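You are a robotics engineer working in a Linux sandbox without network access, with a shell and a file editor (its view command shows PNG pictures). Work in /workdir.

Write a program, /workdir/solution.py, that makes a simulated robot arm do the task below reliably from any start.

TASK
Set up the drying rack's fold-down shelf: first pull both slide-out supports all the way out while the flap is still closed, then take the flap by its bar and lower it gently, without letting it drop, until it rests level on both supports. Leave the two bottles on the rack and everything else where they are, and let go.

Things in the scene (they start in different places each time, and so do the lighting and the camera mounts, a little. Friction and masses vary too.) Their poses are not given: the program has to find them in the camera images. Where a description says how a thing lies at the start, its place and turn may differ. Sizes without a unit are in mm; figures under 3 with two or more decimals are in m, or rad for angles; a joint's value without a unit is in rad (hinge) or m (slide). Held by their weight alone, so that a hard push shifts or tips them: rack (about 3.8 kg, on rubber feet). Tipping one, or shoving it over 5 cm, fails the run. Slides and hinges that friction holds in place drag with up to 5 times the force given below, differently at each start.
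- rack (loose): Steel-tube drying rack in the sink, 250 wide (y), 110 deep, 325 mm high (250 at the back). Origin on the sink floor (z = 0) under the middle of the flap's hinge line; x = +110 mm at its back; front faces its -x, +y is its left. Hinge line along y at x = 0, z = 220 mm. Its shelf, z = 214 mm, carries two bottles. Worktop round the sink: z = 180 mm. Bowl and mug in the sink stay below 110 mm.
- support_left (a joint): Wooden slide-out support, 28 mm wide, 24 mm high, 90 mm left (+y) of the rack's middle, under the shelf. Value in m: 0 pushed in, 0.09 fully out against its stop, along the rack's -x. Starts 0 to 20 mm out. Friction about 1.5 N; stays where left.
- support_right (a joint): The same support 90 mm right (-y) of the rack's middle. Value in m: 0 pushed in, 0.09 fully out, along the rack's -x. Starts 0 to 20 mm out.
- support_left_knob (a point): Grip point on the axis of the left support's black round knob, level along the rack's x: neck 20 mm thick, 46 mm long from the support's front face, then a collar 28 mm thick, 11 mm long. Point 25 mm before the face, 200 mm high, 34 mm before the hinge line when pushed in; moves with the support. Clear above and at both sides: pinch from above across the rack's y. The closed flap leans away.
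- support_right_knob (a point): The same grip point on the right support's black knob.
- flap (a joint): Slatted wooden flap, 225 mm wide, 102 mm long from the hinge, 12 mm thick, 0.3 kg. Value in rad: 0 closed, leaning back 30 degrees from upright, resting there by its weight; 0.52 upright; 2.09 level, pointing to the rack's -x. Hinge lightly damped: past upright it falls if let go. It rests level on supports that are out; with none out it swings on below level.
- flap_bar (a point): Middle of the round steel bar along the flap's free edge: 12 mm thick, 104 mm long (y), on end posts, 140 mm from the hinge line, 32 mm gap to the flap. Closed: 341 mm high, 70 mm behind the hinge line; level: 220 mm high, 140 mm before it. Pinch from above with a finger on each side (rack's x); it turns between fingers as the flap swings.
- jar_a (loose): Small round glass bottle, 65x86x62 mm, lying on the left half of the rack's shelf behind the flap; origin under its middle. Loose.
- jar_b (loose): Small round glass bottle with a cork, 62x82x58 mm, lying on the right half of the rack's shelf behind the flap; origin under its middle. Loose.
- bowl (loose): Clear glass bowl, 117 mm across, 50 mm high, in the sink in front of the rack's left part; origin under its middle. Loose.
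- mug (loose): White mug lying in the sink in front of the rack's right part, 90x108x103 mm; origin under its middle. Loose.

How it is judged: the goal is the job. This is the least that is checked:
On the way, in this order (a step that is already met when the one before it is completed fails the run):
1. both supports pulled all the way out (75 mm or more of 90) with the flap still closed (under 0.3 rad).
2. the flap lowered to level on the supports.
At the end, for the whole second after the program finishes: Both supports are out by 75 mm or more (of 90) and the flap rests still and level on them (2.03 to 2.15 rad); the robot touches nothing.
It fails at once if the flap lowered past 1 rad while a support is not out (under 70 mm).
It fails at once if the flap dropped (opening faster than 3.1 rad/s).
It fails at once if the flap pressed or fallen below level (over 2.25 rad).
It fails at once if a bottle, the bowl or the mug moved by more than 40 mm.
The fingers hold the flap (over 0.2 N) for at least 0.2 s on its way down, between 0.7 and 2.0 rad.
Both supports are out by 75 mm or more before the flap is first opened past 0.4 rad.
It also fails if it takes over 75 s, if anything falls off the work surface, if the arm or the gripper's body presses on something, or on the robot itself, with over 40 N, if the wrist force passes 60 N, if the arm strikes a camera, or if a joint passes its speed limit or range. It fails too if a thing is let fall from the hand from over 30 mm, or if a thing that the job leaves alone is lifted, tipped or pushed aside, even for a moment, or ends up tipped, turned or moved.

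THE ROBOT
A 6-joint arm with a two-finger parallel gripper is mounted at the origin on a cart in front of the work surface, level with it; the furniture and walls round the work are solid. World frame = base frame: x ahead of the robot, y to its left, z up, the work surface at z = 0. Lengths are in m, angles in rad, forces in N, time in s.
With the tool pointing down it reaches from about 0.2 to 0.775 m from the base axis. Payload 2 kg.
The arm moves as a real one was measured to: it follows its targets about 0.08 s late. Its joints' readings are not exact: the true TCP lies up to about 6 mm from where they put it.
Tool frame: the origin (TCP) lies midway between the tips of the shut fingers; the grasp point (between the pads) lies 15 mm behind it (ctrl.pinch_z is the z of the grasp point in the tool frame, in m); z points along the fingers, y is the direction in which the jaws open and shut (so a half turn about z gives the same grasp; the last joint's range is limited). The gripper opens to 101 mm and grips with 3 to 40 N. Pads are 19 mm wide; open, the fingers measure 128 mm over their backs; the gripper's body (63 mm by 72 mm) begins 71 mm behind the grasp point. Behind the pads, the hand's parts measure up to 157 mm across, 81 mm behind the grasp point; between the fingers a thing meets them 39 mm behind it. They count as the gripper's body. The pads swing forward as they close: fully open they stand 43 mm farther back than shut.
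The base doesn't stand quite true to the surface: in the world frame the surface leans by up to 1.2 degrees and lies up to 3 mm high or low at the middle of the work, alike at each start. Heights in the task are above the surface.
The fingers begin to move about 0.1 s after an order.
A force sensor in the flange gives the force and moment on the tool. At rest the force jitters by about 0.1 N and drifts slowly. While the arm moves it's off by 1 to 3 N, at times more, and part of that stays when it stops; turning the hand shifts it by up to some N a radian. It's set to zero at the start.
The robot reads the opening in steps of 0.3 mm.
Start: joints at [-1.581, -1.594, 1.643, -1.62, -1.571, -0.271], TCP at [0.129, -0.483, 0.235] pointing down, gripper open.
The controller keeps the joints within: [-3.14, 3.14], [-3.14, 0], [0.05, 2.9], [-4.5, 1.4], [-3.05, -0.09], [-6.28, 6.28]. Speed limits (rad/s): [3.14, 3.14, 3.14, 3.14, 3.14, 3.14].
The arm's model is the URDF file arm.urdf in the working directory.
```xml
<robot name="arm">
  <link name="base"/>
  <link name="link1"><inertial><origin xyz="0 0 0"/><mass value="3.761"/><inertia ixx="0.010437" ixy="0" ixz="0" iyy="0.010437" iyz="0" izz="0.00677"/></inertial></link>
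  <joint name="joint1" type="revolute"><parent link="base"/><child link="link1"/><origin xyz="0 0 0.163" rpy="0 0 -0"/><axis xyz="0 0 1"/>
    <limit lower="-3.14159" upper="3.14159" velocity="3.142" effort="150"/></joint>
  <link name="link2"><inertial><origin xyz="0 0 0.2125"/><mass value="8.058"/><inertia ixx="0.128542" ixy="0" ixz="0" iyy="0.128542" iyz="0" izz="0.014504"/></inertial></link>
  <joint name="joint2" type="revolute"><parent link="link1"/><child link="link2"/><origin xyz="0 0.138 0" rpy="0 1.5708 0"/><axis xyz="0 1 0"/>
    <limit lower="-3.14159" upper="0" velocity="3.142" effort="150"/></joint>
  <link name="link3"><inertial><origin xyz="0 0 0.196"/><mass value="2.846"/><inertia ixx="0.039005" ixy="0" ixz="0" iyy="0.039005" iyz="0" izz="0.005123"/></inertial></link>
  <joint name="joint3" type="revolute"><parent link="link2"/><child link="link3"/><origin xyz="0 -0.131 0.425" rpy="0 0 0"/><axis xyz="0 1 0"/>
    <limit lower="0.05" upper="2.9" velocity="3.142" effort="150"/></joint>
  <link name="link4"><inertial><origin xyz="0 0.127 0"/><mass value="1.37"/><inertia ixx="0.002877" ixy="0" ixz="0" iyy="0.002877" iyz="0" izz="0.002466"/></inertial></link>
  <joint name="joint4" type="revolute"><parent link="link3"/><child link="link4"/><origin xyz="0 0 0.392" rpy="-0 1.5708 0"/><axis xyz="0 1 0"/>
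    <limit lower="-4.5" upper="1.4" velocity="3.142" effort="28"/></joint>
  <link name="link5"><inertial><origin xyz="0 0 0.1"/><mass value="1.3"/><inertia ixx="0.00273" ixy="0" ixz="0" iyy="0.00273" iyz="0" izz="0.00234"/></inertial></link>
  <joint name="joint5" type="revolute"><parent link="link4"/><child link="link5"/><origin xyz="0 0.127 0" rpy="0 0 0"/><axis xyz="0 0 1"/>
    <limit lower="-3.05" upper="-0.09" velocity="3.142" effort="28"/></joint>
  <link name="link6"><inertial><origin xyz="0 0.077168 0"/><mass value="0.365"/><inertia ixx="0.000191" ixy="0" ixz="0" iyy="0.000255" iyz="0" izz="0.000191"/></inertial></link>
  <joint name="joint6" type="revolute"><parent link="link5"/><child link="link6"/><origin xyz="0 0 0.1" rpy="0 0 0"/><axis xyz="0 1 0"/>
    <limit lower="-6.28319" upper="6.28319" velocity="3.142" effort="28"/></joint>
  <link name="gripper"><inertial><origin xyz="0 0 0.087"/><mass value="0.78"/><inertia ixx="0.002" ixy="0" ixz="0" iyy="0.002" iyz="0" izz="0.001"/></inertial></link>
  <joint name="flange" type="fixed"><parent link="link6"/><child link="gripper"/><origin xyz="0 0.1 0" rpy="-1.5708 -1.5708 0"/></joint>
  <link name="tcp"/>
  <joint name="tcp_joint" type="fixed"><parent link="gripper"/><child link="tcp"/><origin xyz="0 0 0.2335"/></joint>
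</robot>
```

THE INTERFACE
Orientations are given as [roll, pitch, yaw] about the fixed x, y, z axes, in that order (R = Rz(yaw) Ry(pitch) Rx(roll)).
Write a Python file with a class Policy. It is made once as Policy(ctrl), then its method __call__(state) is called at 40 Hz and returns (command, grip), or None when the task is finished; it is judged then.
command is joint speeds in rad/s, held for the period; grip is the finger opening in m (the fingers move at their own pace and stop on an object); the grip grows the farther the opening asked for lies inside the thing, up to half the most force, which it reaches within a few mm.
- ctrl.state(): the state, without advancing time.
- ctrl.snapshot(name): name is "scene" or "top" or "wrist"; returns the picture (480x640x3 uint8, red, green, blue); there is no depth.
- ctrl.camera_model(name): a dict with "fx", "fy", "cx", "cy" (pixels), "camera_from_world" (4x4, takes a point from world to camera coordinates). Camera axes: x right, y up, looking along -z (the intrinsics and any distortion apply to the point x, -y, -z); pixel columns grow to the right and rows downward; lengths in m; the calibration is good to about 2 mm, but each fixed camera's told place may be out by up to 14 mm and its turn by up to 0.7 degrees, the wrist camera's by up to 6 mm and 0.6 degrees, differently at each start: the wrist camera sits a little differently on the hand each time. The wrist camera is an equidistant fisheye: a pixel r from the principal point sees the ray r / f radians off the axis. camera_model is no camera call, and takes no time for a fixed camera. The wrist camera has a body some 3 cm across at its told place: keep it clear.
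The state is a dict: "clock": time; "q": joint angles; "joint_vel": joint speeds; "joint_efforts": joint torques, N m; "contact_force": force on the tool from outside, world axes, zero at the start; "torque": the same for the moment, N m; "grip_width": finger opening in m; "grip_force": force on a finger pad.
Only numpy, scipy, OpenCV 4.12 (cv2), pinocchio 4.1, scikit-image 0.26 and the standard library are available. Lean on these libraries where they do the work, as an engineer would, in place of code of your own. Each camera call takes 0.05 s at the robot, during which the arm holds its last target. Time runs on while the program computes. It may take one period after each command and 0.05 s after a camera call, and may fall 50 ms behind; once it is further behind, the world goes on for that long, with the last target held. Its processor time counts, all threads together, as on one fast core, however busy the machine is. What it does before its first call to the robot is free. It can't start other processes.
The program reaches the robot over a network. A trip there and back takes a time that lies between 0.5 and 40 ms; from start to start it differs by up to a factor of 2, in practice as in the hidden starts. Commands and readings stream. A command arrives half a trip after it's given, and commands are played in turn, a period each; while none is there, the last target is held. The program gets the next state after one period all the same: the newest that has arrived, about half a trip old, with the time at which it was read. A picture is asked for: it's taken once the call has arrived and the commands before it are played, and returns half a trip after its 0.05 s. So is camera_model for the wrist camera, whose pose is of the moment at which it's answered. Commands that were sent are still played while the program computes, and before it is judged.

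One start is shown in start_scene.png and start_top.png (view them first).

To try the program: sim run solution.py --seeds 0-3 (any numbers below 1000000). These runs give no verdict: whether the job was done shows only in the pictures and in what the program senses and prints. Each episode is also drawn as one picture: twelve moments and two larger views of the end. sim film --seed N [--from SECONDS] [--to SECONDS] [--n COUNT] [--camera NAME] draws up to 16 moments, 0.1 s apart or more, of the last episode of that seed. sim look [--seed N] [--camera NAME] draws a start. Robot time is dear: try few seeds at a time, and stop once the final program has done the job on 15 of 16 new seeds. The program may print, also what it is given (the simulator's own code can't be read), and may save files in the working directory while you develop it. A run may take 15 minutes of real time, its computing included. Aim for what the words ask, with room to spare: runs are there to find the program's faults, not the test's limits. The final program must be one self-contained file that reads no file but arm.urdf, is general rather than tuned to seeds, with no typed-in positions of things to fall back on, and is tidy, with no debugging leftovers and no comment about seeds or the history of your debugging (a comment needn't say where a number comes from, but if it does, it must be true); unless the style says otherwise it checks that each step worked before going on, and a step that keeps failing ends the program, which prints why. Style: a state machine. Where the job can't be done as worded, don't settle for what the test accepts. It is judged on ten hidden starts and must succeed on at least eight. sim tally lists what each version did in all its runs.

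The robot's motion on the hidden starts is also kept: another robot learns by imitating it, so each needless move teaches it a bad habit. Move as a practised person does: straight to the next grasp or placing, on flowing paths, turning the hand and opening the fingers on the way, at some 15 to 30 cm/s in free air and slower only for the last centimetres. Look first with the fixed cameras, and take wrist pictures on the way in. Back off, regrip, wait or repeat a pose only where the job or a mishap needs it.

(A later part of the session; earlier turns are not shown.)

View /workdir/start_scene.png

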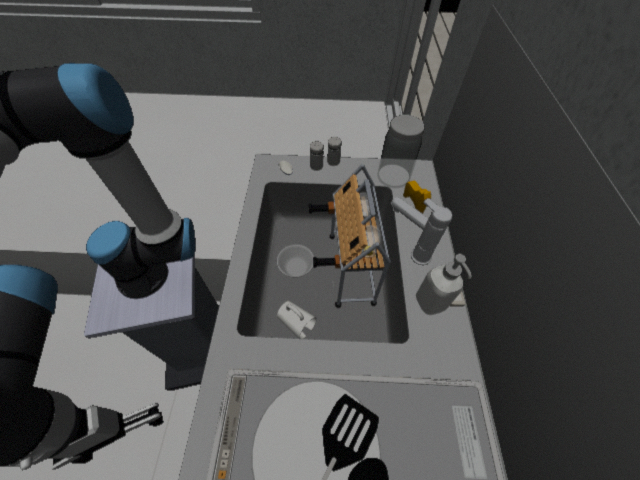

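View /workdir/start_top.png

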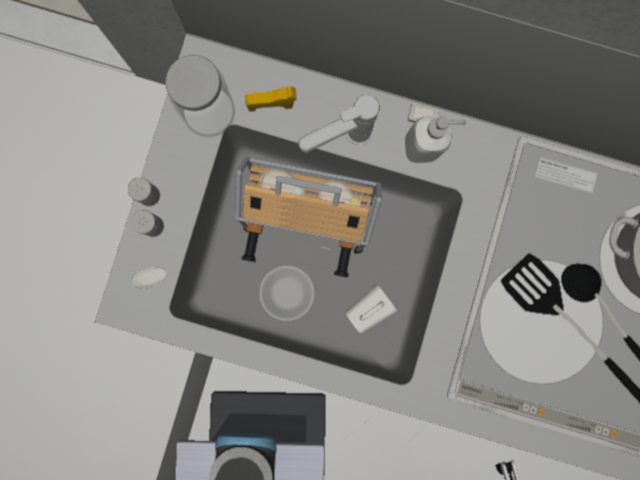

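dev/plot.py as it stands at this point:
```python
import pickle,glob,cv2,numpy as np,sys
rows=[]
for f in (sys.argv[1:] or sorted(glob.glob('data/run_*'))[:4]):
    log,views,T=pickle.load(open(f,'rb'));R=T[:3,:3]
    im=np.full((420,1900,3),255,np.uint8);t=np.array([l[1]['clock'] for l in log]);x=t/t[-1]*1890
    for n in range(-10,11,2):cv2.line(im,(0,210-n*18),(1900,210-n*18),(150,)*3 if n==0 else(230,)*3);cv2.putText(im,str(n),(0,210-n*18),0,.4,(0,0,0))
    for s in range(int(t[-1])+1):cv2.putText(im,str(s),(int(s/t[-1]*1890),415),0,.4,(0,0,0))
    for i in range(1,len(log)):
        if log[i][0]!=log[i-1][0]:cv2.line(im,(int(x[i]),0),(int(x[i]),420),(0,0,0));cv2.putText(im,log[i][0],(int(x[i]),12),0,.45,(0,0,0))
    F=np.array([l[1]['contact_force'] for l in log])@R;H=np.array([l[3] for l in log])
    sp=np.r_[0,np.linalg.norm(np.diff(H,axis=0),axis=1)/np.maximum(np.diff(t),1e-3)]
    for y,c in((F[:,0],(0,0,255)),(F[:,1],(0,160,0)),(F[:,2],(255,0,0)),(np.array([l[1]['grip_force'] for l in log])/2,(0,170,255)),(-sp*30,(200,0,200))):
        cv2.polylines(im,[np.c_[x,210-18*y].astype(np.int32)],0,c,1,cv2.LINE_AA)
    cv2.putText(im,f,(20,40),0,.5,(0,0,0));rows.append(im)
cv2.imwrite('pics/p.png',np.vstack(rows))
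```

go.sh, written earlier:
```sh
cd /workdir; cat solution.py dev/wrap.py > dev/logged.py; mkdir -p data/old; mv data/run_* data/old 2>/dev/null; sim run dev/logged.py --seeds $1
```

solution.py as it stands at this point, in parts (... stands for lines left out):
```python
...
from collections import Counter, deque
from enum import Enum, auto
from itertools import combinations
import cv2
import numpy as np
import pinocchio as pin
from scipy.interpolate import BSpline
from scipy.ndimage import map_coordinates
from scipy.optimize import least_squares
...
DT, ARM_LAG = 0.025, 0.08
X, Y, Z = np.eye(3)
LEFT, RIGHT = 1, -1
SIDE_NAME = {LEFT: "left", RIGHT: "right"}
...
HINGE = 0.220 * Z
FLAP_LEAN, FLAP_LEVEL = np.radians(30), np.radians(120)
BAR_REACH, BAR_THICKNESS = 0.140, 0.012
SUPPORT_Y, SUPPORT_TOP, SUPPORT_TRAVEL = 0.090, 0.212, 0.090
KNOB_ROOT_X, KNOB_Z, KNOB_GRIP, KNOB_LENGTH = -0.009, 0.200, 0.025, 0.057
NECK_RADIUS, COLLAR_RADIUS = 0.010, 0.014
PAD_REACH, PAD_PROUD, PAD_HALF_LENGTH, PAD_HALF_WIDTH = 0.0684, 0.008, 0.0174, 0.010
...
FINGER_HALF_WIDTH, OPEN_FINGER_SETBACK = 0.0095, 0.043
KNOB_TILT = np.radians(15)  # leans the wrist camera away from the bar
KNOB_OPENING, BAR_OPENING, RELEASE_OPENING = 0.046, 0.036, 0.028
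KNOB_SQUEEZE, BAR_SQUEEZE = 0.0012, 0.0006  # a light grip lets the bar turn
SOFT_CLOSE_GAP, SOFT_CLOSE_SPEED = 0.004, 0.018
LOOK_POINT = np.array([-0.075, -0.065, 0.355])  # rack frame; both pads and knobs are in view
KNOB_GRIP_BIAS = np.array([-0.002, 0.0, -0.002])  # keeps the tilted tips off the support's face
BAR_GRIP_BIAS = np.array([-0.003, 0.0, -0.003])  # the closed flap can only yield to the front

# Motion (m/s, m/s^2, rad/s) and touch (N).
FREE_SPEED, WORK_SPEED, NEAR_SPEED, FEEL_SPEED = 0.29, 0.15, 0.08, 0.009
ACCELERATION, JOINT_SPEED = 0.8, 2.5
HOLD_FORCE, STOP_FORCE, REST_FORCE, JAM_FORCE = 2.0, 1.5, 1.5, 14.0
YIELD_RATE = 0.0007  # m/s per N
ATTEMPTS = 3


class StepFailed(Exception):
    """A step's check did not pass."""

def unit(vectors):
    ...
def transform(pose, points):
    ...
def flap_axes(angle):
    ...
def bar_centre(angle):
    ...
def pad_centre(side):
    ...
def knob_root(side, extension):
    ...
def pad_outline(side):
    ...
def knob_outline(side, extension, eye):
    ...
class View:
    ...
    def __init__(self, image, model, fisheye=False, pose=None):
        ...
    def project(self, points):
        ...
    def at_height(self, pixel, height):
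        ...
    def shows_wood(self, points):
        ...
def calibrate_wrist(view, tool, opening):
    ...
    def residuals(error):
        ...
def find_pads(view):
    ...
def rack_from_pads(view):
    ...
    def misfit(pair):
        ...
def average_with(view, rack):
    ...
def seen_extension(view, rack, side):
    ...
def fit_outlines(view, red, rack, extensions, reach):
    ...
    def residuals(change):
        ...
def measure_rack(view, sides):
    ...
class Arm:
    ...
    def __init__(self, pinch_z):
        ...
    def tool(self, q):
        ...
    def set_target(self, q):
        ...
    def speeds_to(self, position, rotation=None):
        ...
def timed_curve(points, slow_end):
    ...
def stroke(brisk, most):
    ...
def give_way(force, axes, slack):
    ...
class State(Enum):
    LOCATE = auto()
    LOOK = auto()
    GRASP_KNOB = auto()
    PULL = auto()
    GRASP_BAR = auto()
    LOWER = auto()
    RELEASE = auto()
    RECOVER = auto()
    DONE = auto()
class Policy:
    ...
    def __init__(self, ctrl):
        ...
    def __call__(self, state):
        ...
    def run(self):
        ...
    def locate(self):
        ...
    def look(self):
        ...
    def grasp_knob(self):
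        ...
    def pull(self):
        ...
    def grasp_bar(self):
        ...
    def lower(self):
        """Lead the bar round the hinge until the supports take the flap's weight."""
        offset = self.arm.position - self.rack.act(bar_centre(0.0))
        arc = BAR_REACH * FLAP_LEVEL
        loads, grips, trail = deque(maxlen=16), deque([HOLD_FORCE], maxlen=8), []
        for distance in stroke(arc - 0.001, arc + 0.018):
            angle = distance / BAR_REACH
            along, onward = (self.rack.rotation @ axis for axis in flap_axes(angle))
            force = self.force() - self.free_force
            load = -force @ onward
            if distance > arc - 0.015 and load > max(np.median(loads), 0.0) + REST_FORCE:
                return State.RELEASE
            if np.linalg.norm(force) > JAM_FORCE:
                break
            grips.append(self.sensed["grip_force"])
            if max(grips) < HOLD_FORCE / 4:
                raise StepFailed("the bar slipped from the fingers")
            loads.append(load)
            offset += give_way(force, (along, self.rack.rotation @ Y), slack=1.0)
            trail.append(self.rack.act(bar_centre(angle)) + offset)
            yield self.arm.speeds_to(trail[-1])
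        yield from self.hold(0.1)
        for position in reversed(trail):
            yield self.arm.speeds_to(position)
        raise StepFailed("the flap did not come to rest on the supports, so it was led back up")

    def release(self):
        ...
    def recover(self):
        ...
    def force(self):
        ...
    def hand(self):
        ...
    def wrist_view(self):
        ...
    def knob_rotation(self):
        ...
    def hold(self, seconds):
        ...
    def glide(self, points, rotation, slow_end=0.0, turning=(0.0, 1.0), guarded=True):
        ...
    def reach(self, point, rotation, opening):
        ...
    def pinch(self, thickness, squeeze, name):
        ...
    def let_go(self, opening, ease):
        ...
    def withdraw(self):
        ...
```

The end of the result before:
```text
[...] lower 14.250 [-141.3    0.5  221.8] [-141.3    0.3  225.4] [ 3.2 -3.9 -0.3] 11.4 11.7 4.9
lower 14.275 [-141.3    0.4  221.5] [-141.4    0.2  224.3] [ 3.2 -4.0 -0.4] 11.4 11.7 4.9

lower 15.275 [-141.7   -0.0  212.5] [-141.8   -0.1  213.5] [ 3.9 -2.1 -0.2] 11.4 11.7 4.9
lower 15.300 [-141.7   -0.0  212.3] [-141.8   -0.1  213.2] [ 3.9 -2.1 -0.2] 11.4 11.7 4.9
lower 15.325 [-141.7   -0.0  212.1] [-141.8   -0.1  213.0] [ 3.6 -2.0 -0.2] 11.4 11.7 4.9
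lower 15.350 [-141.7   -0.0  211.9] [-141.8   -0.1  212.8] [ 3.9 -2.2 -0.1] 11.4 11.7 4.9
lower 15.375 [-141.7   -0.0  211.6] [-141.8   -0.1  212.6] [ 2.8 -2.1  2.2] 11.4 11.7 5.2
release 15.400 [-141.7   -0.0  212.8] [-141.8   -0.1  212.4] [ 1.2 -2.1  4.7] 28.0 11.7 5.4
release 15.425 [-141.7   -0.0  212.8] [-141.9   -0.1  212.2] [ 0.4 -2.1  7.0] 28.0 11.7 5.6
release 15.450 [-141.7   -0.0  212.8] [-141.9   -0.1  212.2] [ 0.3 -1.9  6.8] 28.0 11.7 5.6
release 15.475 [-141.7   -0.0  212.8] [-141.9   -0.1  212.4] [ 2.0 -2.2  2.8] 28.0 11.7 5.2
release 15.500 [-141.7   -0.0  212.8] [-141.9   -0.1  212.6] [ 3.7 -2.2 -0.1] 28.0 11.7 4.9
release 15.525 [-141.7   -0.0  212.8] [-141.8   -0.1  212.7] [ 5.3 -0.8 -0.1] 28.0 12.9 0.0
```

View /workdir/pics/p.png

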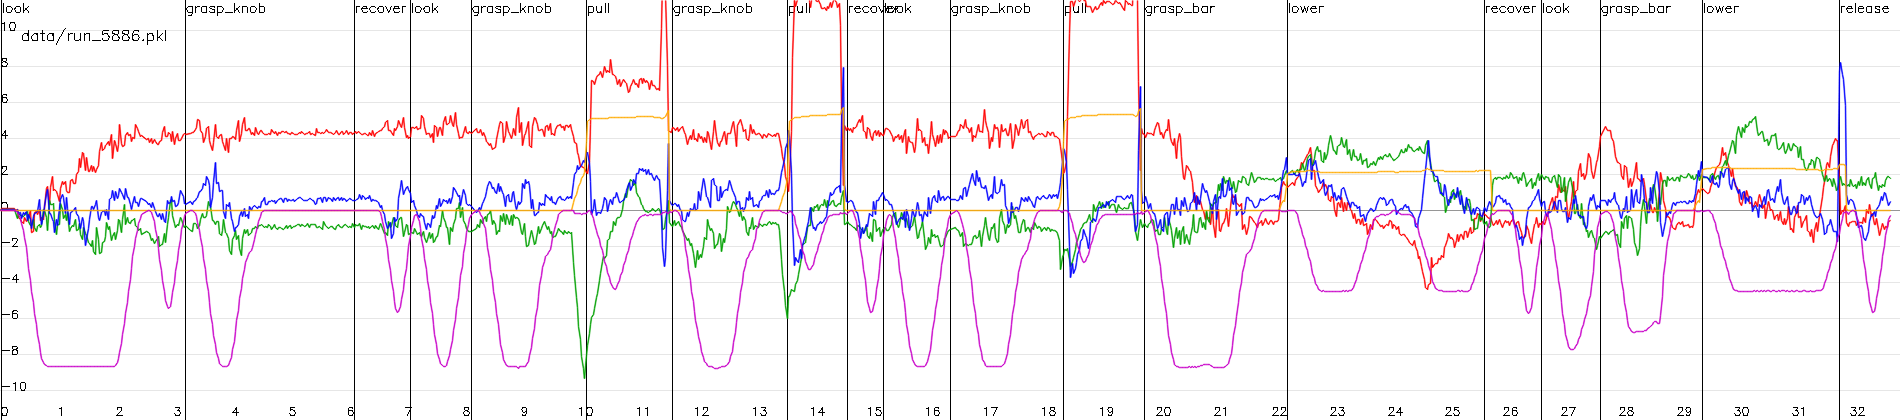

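```bash
cd /workdir; python3 - <<'E'
s=open('solution.py').read()
def rep(a,b):
    global s
    assert s.count(a)==1,a
    s=s.replace(a,b)
rep("[-0.003, 0.0, -0.003]","[-0.002, 0.0, -0.004]")
rep("stroke(arc - 0.001, arc + 0.018)","stroke(arc - 0.002, arc + 0.020)")
rep("2.0, 1.5, 1.5, 14.0","2.0, 1.5, 2.0, 14.0")
rep("YIELD_RATE =","BAR_PRELOAD = 1.0  # towards the hinge, so that the bar rolls into the fingers, not out of them\nYIELD_RATE =")
rep("""            if distance > arc - 0.015 and load > max(np.median(loads), 0.0) + REST_FORCE:
                return State.RELEASE
""","""            if distance > arc - 0.015:
                resting = max(np.median(loads), 0.0) + REST_FORCE
                if load > resting:
                    yield from self.hold(2 * DT)  # a true contact lasts, a jolt does not
                    if (self.free_force - self.force()) @ onward > resting:
                        return State.RELEASE
""")
rep("give_way(force, (along, self.rack.rotation @ Y), slack=1.0)","give_way(force - BAR_PRELOAD * along, (along, across), slack=0.8)")
rep("        arc = BAR_REACH * FLAP_LEVEL\n","        arc, across = BAR_REACH * FLAP_LEVEL, self.rack.rotation @ Y\n")
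open('solution.py','w').write(s)
E
bash dev/go.sh 100-103; python3 dev/plot.py
```

View /workdir/pics/p.png

```text
seed 100: ran (17.12 s)
  peaks (forces smoothed over 0.04 s; joint_speed as a share of its limit): {'wrist_N': 10.39, 'joint_speed': 0.49}
  printed:
    rack [ 0.6085 -0.0971 -0.0001] -24.0 [0.0063 0.0044] coarse err [ 0.0019 -0.0114  0.0001] [0.021  0.0212]
      pull 5.56 [-0.1279 -0.0904  0.1986] [ 5.9  1.3 -0.7]
      pull 9.08 [-0.1282  0.0903  0.1983] [ 9.3  0.3 -1. ]
      release 14.89 [-0.1423  0.0002  0.2122] [-6.5 -1.   8. ]
    Done: both supports are out and the flap rests on them.
    6085 [21.0, 21.5, 93.0, 92.0]
seed 101: ran (16.49 s)
  peaks (forces smoothed over 0.04 s; joint_speed as a share of its limit): {'wrist_N': 9.89, 'joint_speed': 0.51}
  printed:
    rack [ 0.5679 -0.1543  0.0004] -20.7 [0.0106 0.0037] coarse err [-0.0008 -0.0021 -0.0004] [0.0088 0.011 ]
      pull 5.41 [-0.1279 -0.0897  0.1984] [ 6.5  1.1 -1.2]
      pull 8.91 [-0.1274  0.0913  0.1981] [ 7.2  1.5 -1. ]
      release 14.25 [-0.1417  0.0009  0.2166] [-4.3 -0.2  8.3]
    Done: both supports are out and the flap rests on them.
    5679 [9.5, 12.5, 92.0, 91.5]
seed 102: ran (16.83 s)
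  peaks (forces smoothed over 0.04 s; joint_speed as a share of its limit): {'wrist_N': 11.11, 'joint_speed': 0.46}
  printed:
    rack [ 0.5738 -0.0373 -0.0012] -28.7 [0.0106 0.0058] coarse err [0.0039 0.0027 0.0012] [0.0087 0.0058]
      pull 5.77 [-0.1281 -0.0897  0.1984] [ 7.   1.6 -1.5]
      pull 9.34 [-0.1278  0.0908  0.1982] [ 6.3  1.9 -1.2]
      release 14.6 [-0.1416  0.0009  0.2174] [-3.3 -0.4  7.3]
    Done: both supports are out and the flap rests on them.
    5738 [10.0, 7.5, 92.5, 92.5]
seed 103: ran (16.57 s)
  peaks (forces smoothed over 0.04 s; joint_speed as a share of its limit): {'wrist_N': 9.62, 'joint_speed': 0.48}
  printed:
    rack [ 0.5774 -0.0489  0.0004] -20.3 [0.0222 0.0024] coarse err [-0.0004 -0.0007 -0.0004] [0.0013 0.0043]
      pull 5.61 [-0.127  -0.0904  0.1975] [ 5.3  1.5 -3. ]
      pull 9.13 [-0.1272  0.0904  0.1972] [ 8.6  1.3 -2. ]
      release 14.32 [-0.1413  0.0006  0.2177] [-3.6 -0.2  8.8]
    Done: both supports are out and the flap rests on them.
    5774 [2.0, 5.5, 89.0, 90.0]
seed 100 drawn, picture: /workdir/pics/film_21_100.png
seed 101 drawn, picture: /workdir/pics/film_21_101.png
seed 102 drawn, picture: /workdir/pics/film_21_102.png
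seed 103 drawn, picture: /workdir/pics/film_21_103.png
4 run
```

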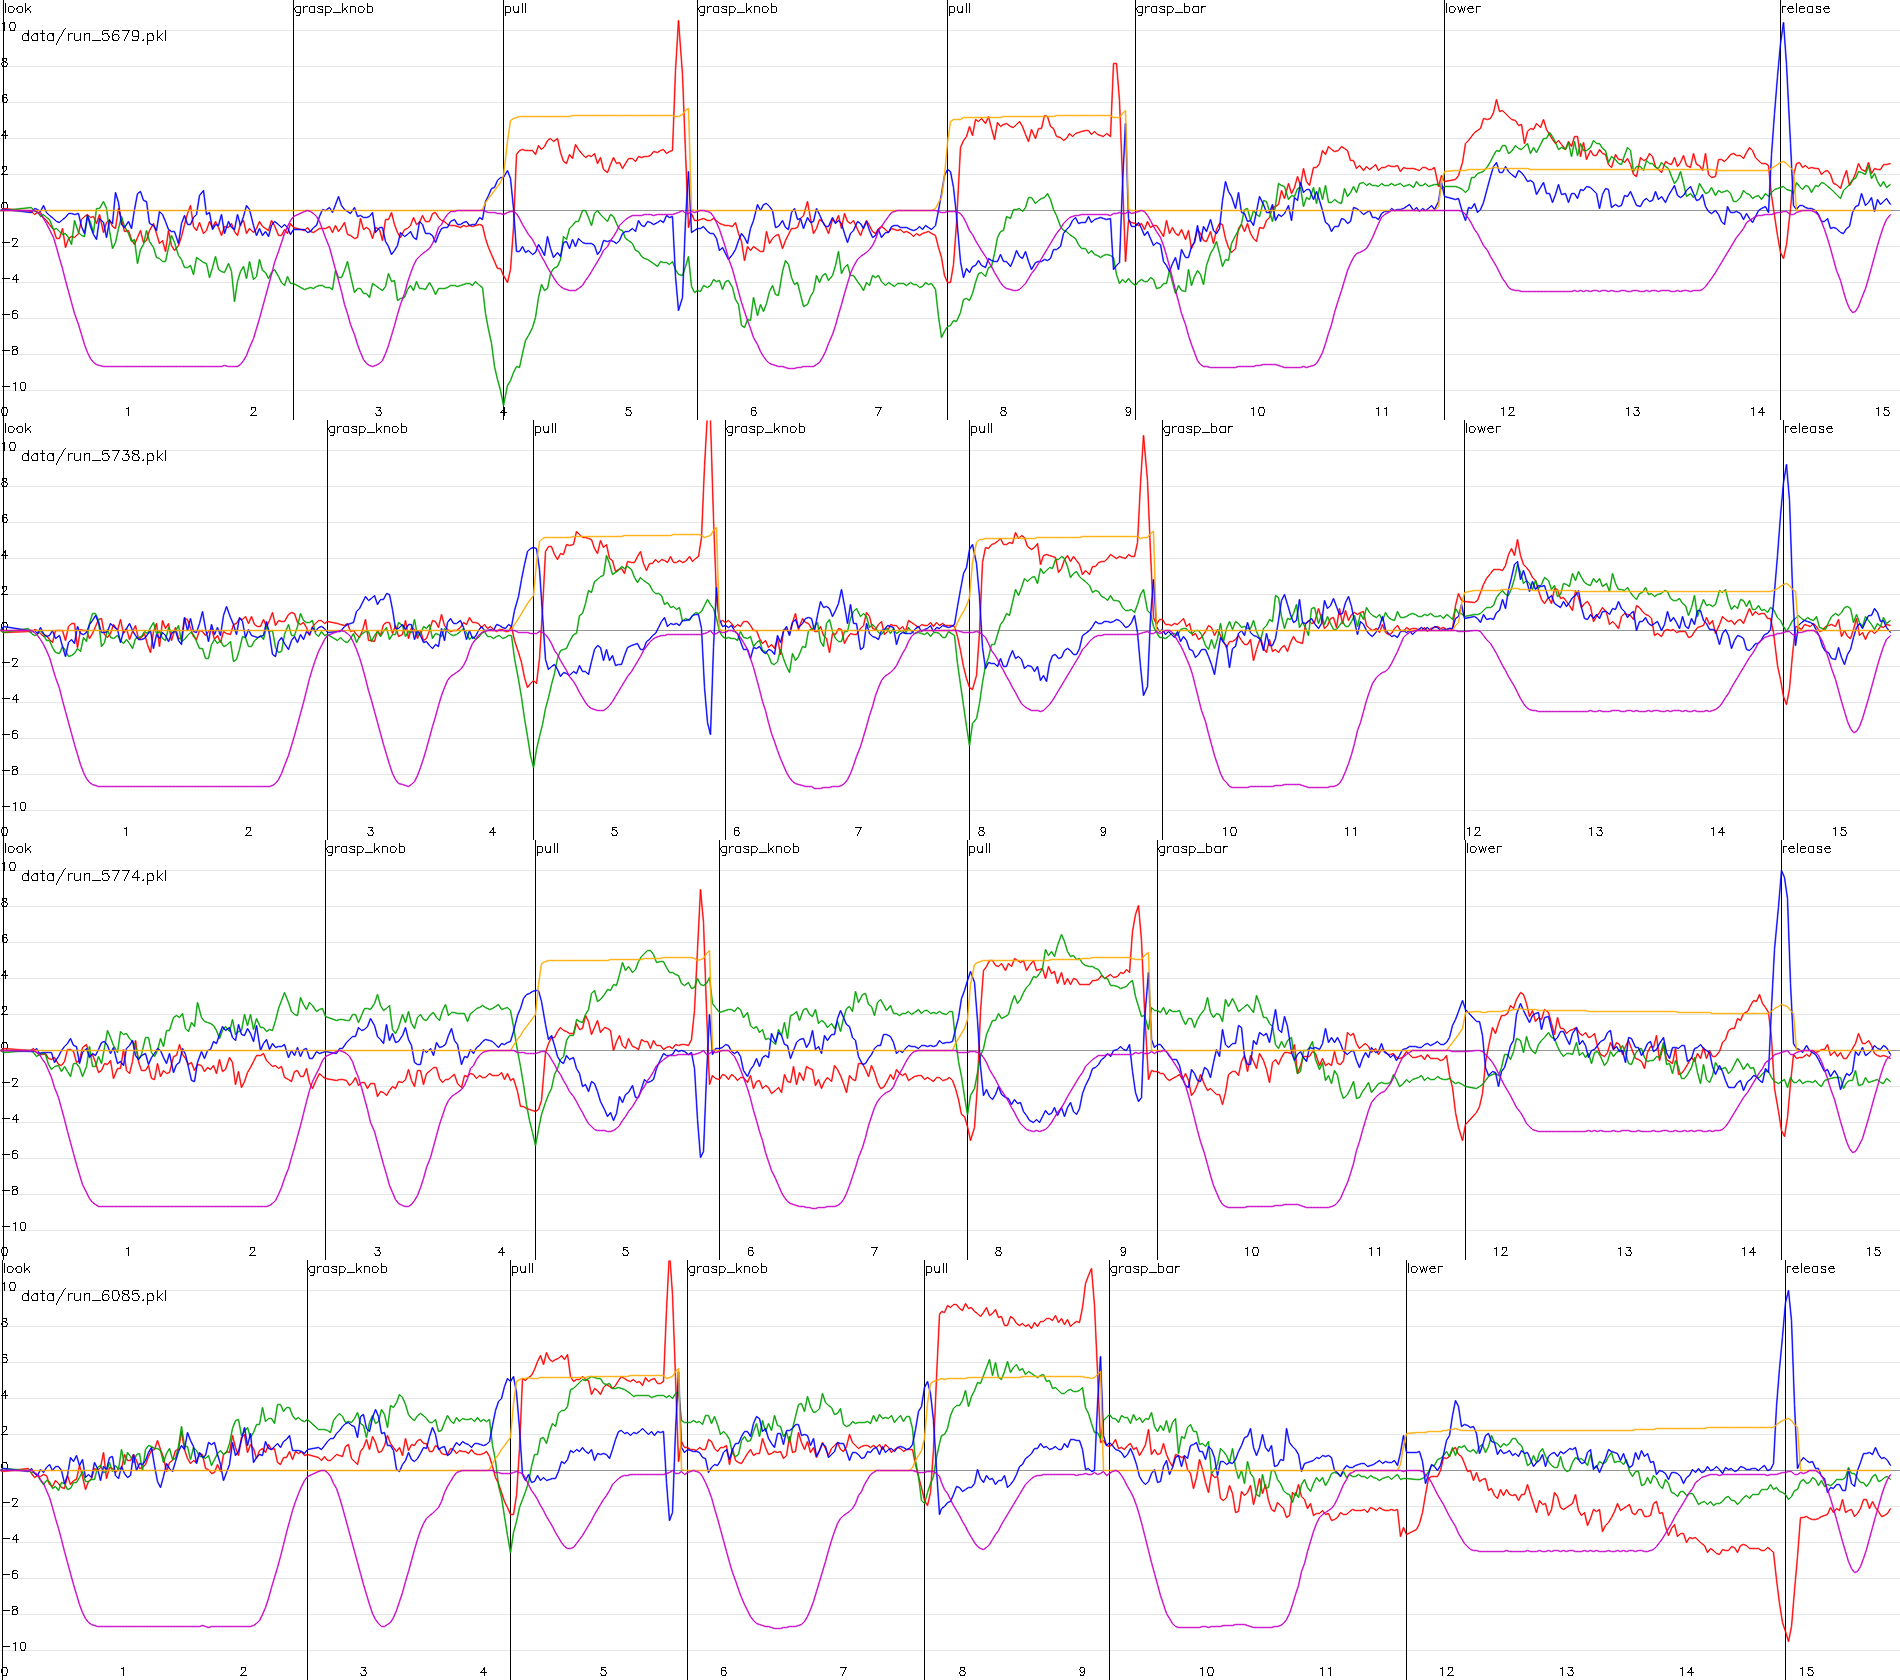

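```bash
cd /workdir; sed -i 's/# towards the hinge, so that the bar rolls into the fingers, not out of them/# towards the hinge, against the bar rolling out at the fingertips/' solution.py; sim run solution.py --seeds 200-207 | grep -v -e drawn -e printed | sed 's/(forces.*limit)//'; sim run solution.py --seeds 208-215 | grep -v -e drawn -e printed| sed 's/(forces.*limit)//'
python3 - <<'E'
import cv2,glob,numpy as np
I=[cv2.resize(cv2.imread(glob.glob(f'pics/film_*_{s}.png')[0])[675:],None,fx=.75,fy=.75,interpolation=cv2.INTER_AREA) for s in range(200,216)]
for k in(0,1):cv2.imwrite(f'pics/end{k}.png',np.vstack([np.hstack(I[i:i+2]) for i in range(8*k,8*k+8,2)]))
E
```

View /workdir/pics/end0.png

View /workdir/pics/end1.png

```text
seed 200: ran (16.46 s)
  peaks : {'wrist_N': 10.57, 'joint_speed': 0.55}
    Done: both supports are out and the flap rests on them.
seed 201: ran (17.17 s)
  peaks : {'wrist_N': 11.05, 'joint_speed': 0.47}
    Done: both supports are out and the flap rests on them.
seed 202: ran (17.11 s)
  peaks : {'wrist_N': 11.82, 'joint_speed': 0.56}
    Done: both supports are out and the flap rests on them.
seed 203: ran (17.04 s)
  peaks : {'wrist_N': 11.14, 'joint_speed': 0.57}
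    Done: both supports are out and the flap rests on them.
seed 204: ran (16.73 s)
  peaks : {'wrist_N': 10.39, 'joint_speed': 0.47}
    Done: both supports are out and the flap rests on them.
seed 205: ran (17.04 s)
  peaks : {'wrist_N': 10.37, 'joint_speed': 0.5}
    Done: both supports are out and the flap rests on them.
seed 206: ran (16.2 s)
  peaks : {'wrist_N': 10.31, 'joint_speed': 0.5}
    Done: both supports are out and the flap rests on them.
seed 207: ran (16.88 s)
  peaks : {'wrist_N': 10.16, 'joint_speed': 0.57}
    Done: both supports are out and the flap rests on them.
8 run
seed 208: ran (17.32 s)
  peaks : {'wrist_N': 12.19, 'joint_speed': 0.54}
    Done: both supports are out and the flap rests on them.
seed 209: ran (17.34 s)
  peaks : {'wrist_N': 11.48, 'joint_speed': 0.53}
    Done: both supports are out and the flap rests on them.
seed 210: ran (17.32 s)
  peaks : {'wrist_N': 11.64, 'joint_speed': 0.53}
    Done: both supports are out and the flap rests on them.
seed 211: ran (17.31 s)
  peaks : {'wrist_N': 10.62, 'joint_speed': 0.5}
    Done: both supports are out and the flap rests on them.
seed 212: ran (16.47 s)
  peaks : {'wrist_N': 9.83, 'joint_speed': 0.48}
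    Done: both supports are out and the flap rests on them.
seed 213: ran (17.43 s)
  peaks : {'wrist_N': 11.43, 'joint_speed': 0.54}
    Done: both supports are out and the flap rests on them.
seed 214: ran (16.97 s)
  peaks : {'wrist_N': 10.56, 'joint_speed': 0.5}
    Done: both supports are out and the flap rests on them.
seed 215: ran (16.96 s)
  peaks : {'wrist_N': 12.1, 'joint_speed': 0.5}
    Done: both supports are out and the flap rests on them.
8 run
```

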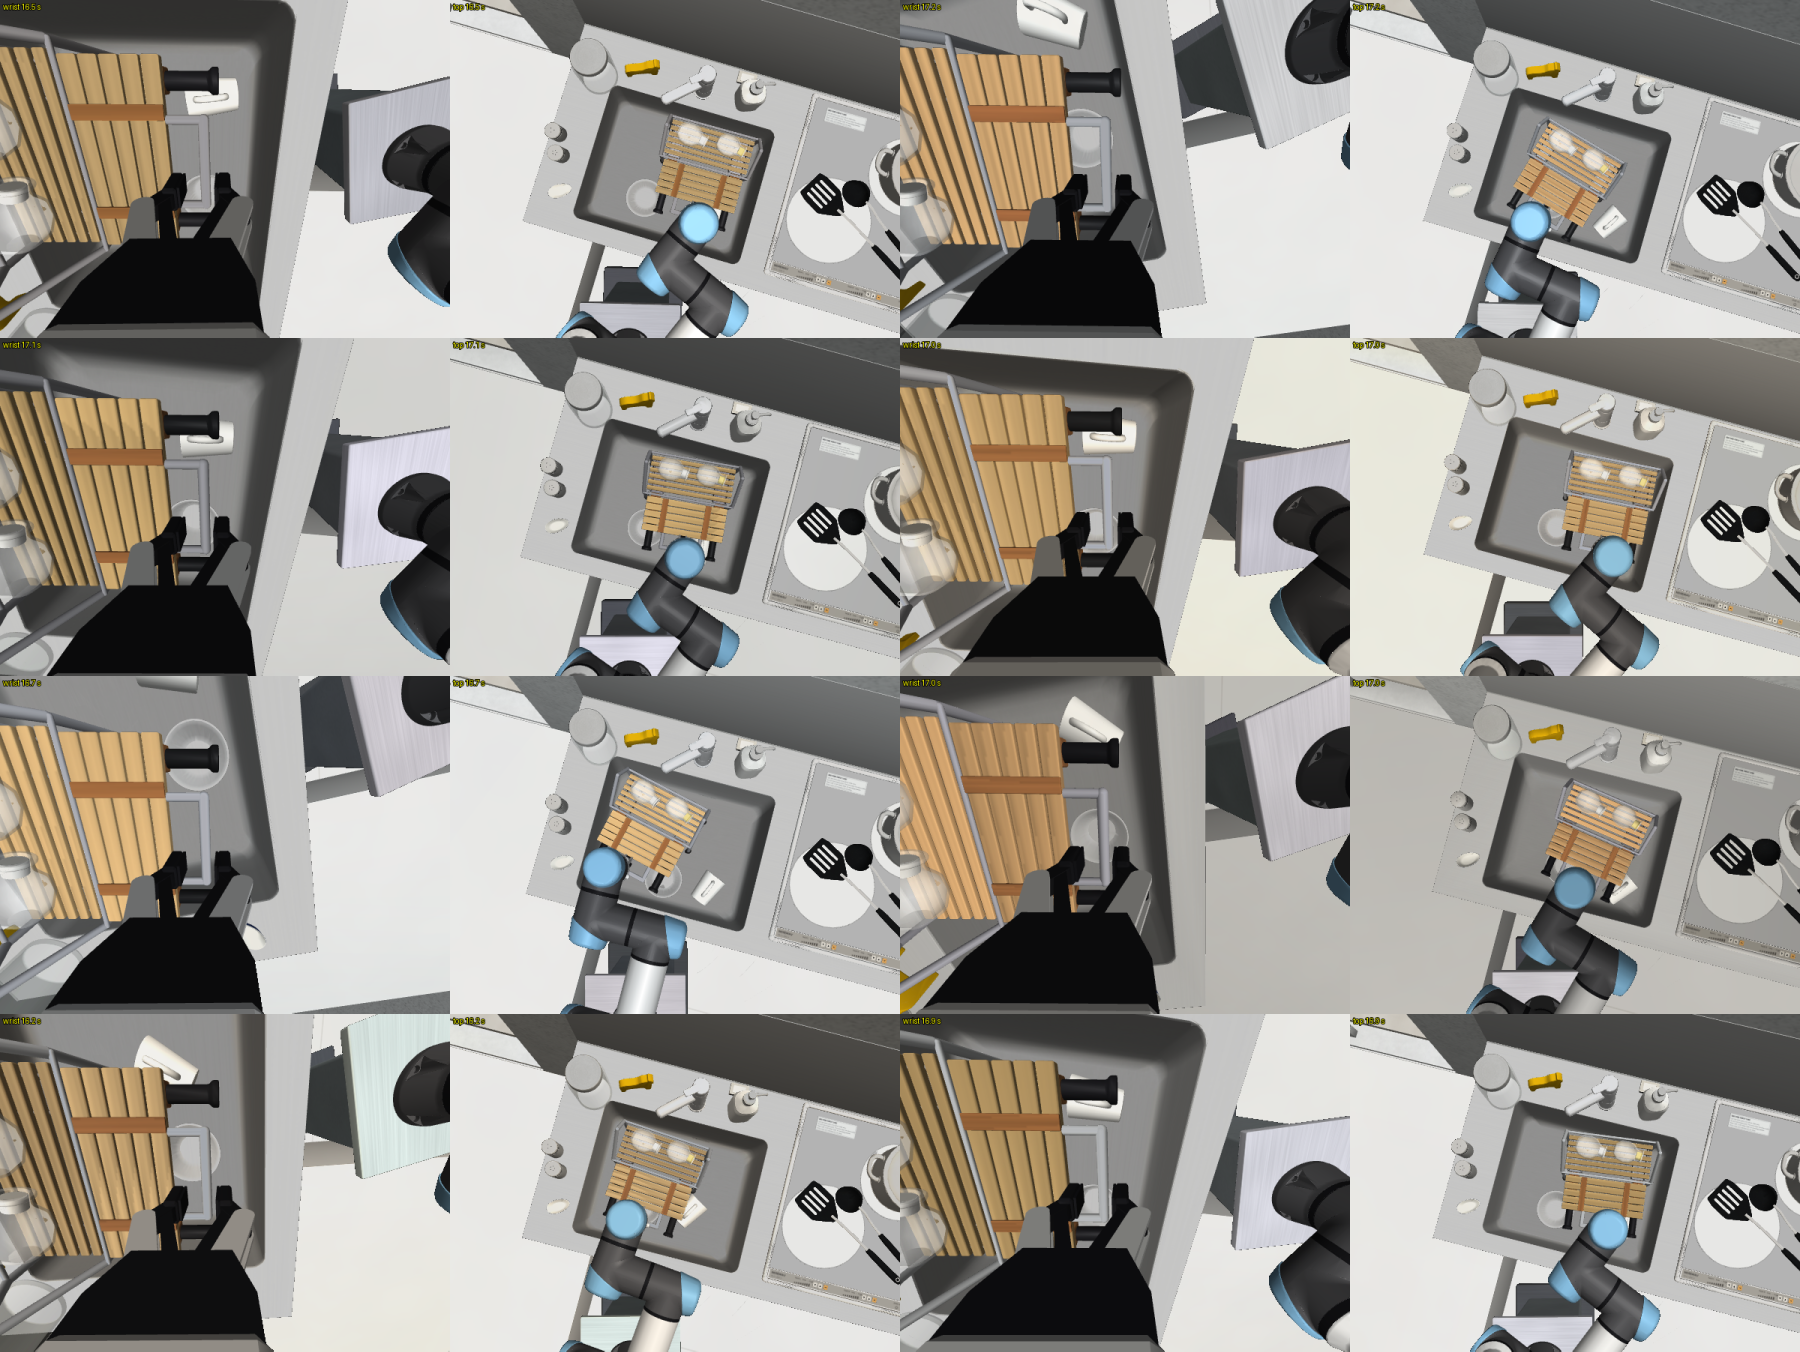

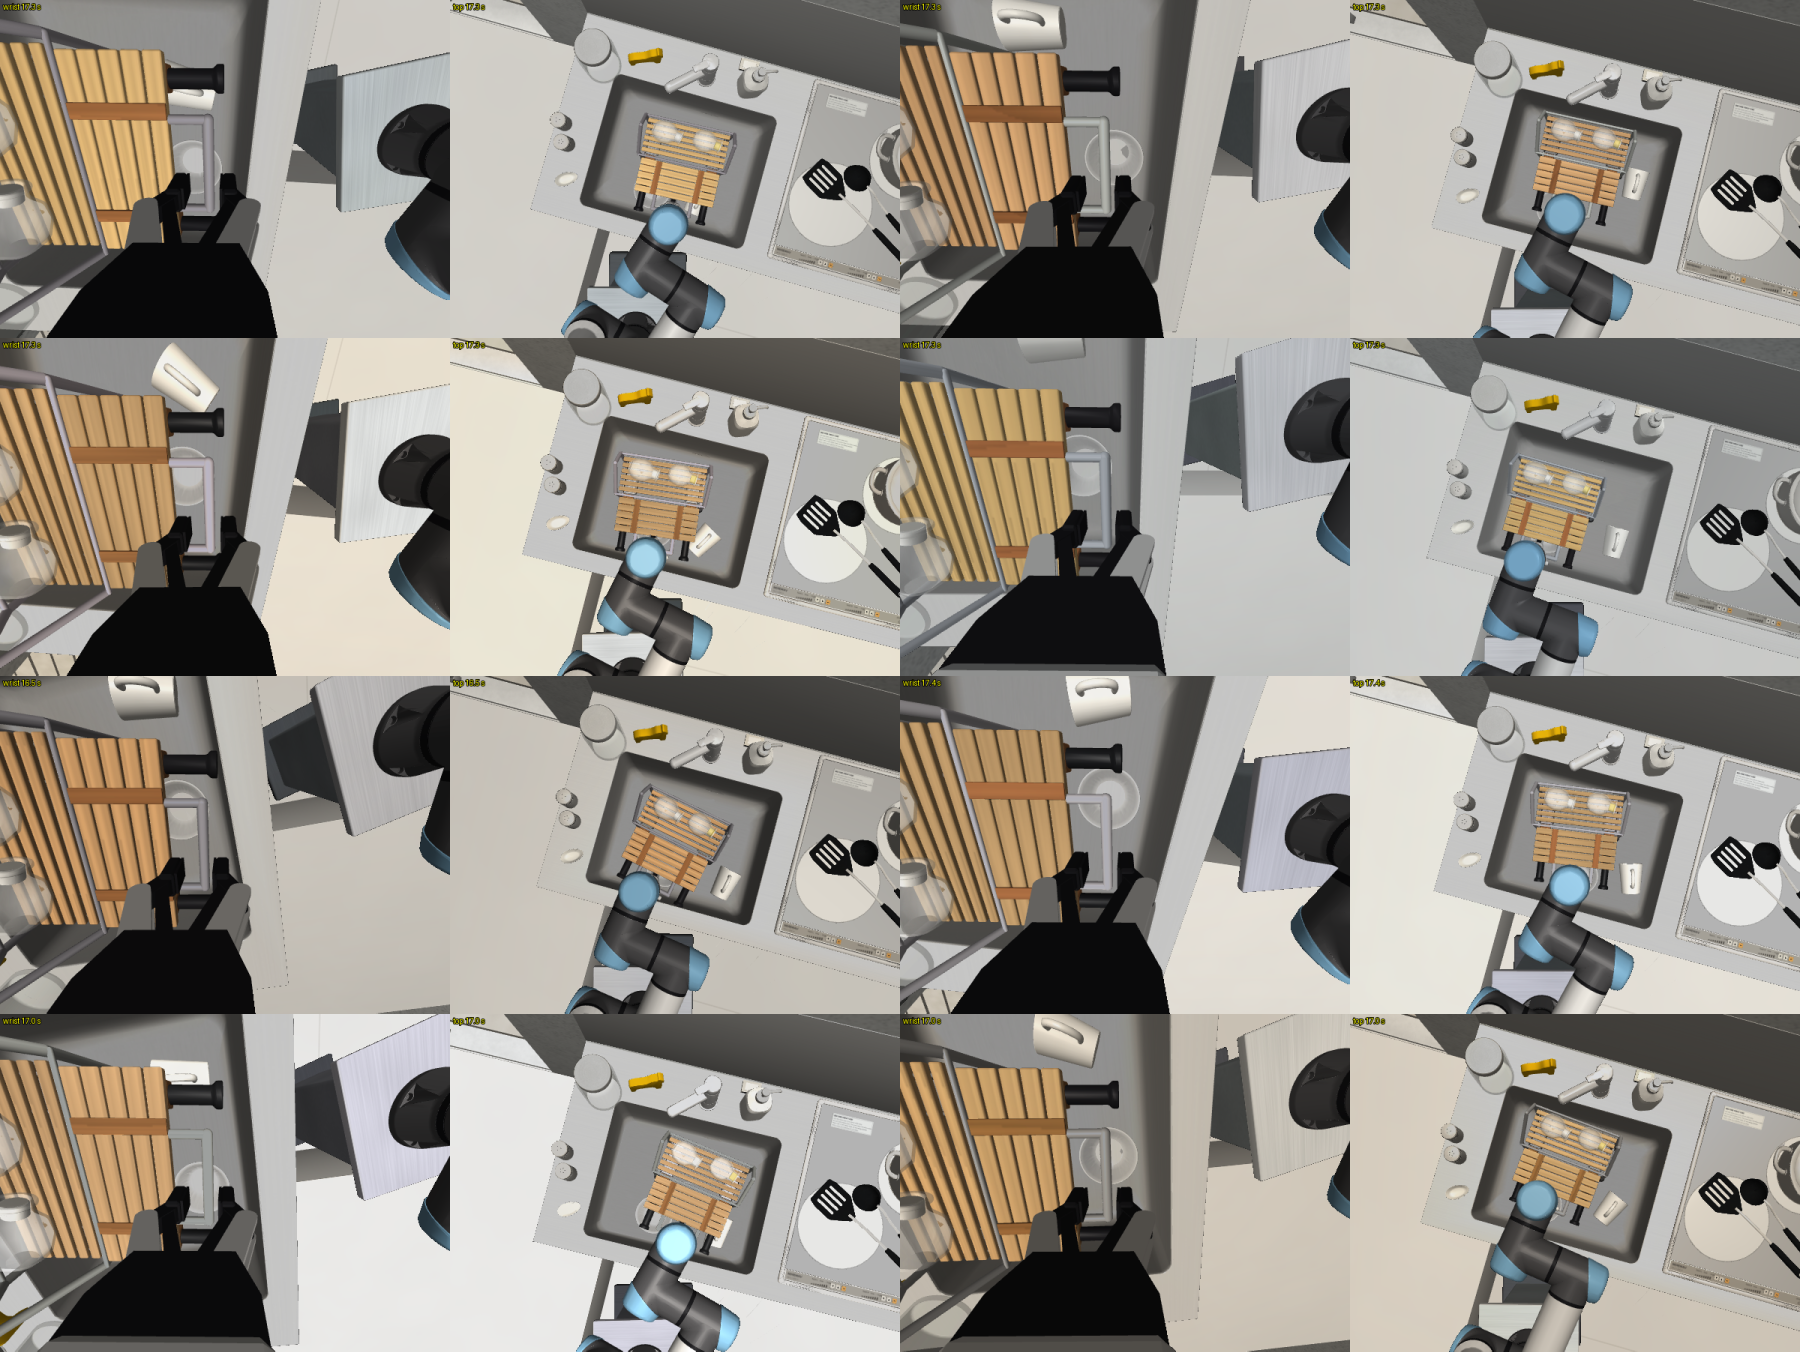

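```bash
cd /workdir; sim film --seed 208 --n 16 --camera top; cp $(ls -t pics/*.png|head -1) pics/last.png; sim tally; grep -n -i -e seed -e debug -e pickle solution.py; awk 'length>100' solution.py
```

View /workdir/pics/last.png

```text
picture: /workdir/pics/part_0_208.png
version 1, dev/cap.py: 8 runs, on seeds 0-7; peak wrist force 0 N, highest fall 0 mm, largest shift of a thing to be left alone 0 mm
version 2, dev/look.py: 3 runs, on seeds 0-2; peak wrist force 1 N, highest fall 0 mm, largest shift of a thing to be left alone 0 mm
version 3, dev/logged.py: 1 runs, on seeds 0; peak wrist force 15 N, highest fall 0 mm, largest shift of a thing to be left alone 1 mm
version 4, dev/logged.py: 4 runs, on seeds 0-3; peak wrist force 12 N, highest fall 0 mm, largest shift of a thing to be left alone 1 mm
version 5, dev/fault.py: 1 runs, on seeds 4; peak wrist force 9 N, highest fall 0 mm, largest shift of a thing to be left alone 0 mm
version 6, dev/logged.py: 4 runs, on seeds 100-103; peak wrist force 11 N, highest fall 0 mm, largest shift of a thing to be left alone 1 mm
version 7, solution.py as it stands: 16 runs, on seeds 200-215; peak wrist force 12 N, highest fall 0 mm, largest shift of a thing to be left alone 6 mm
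```

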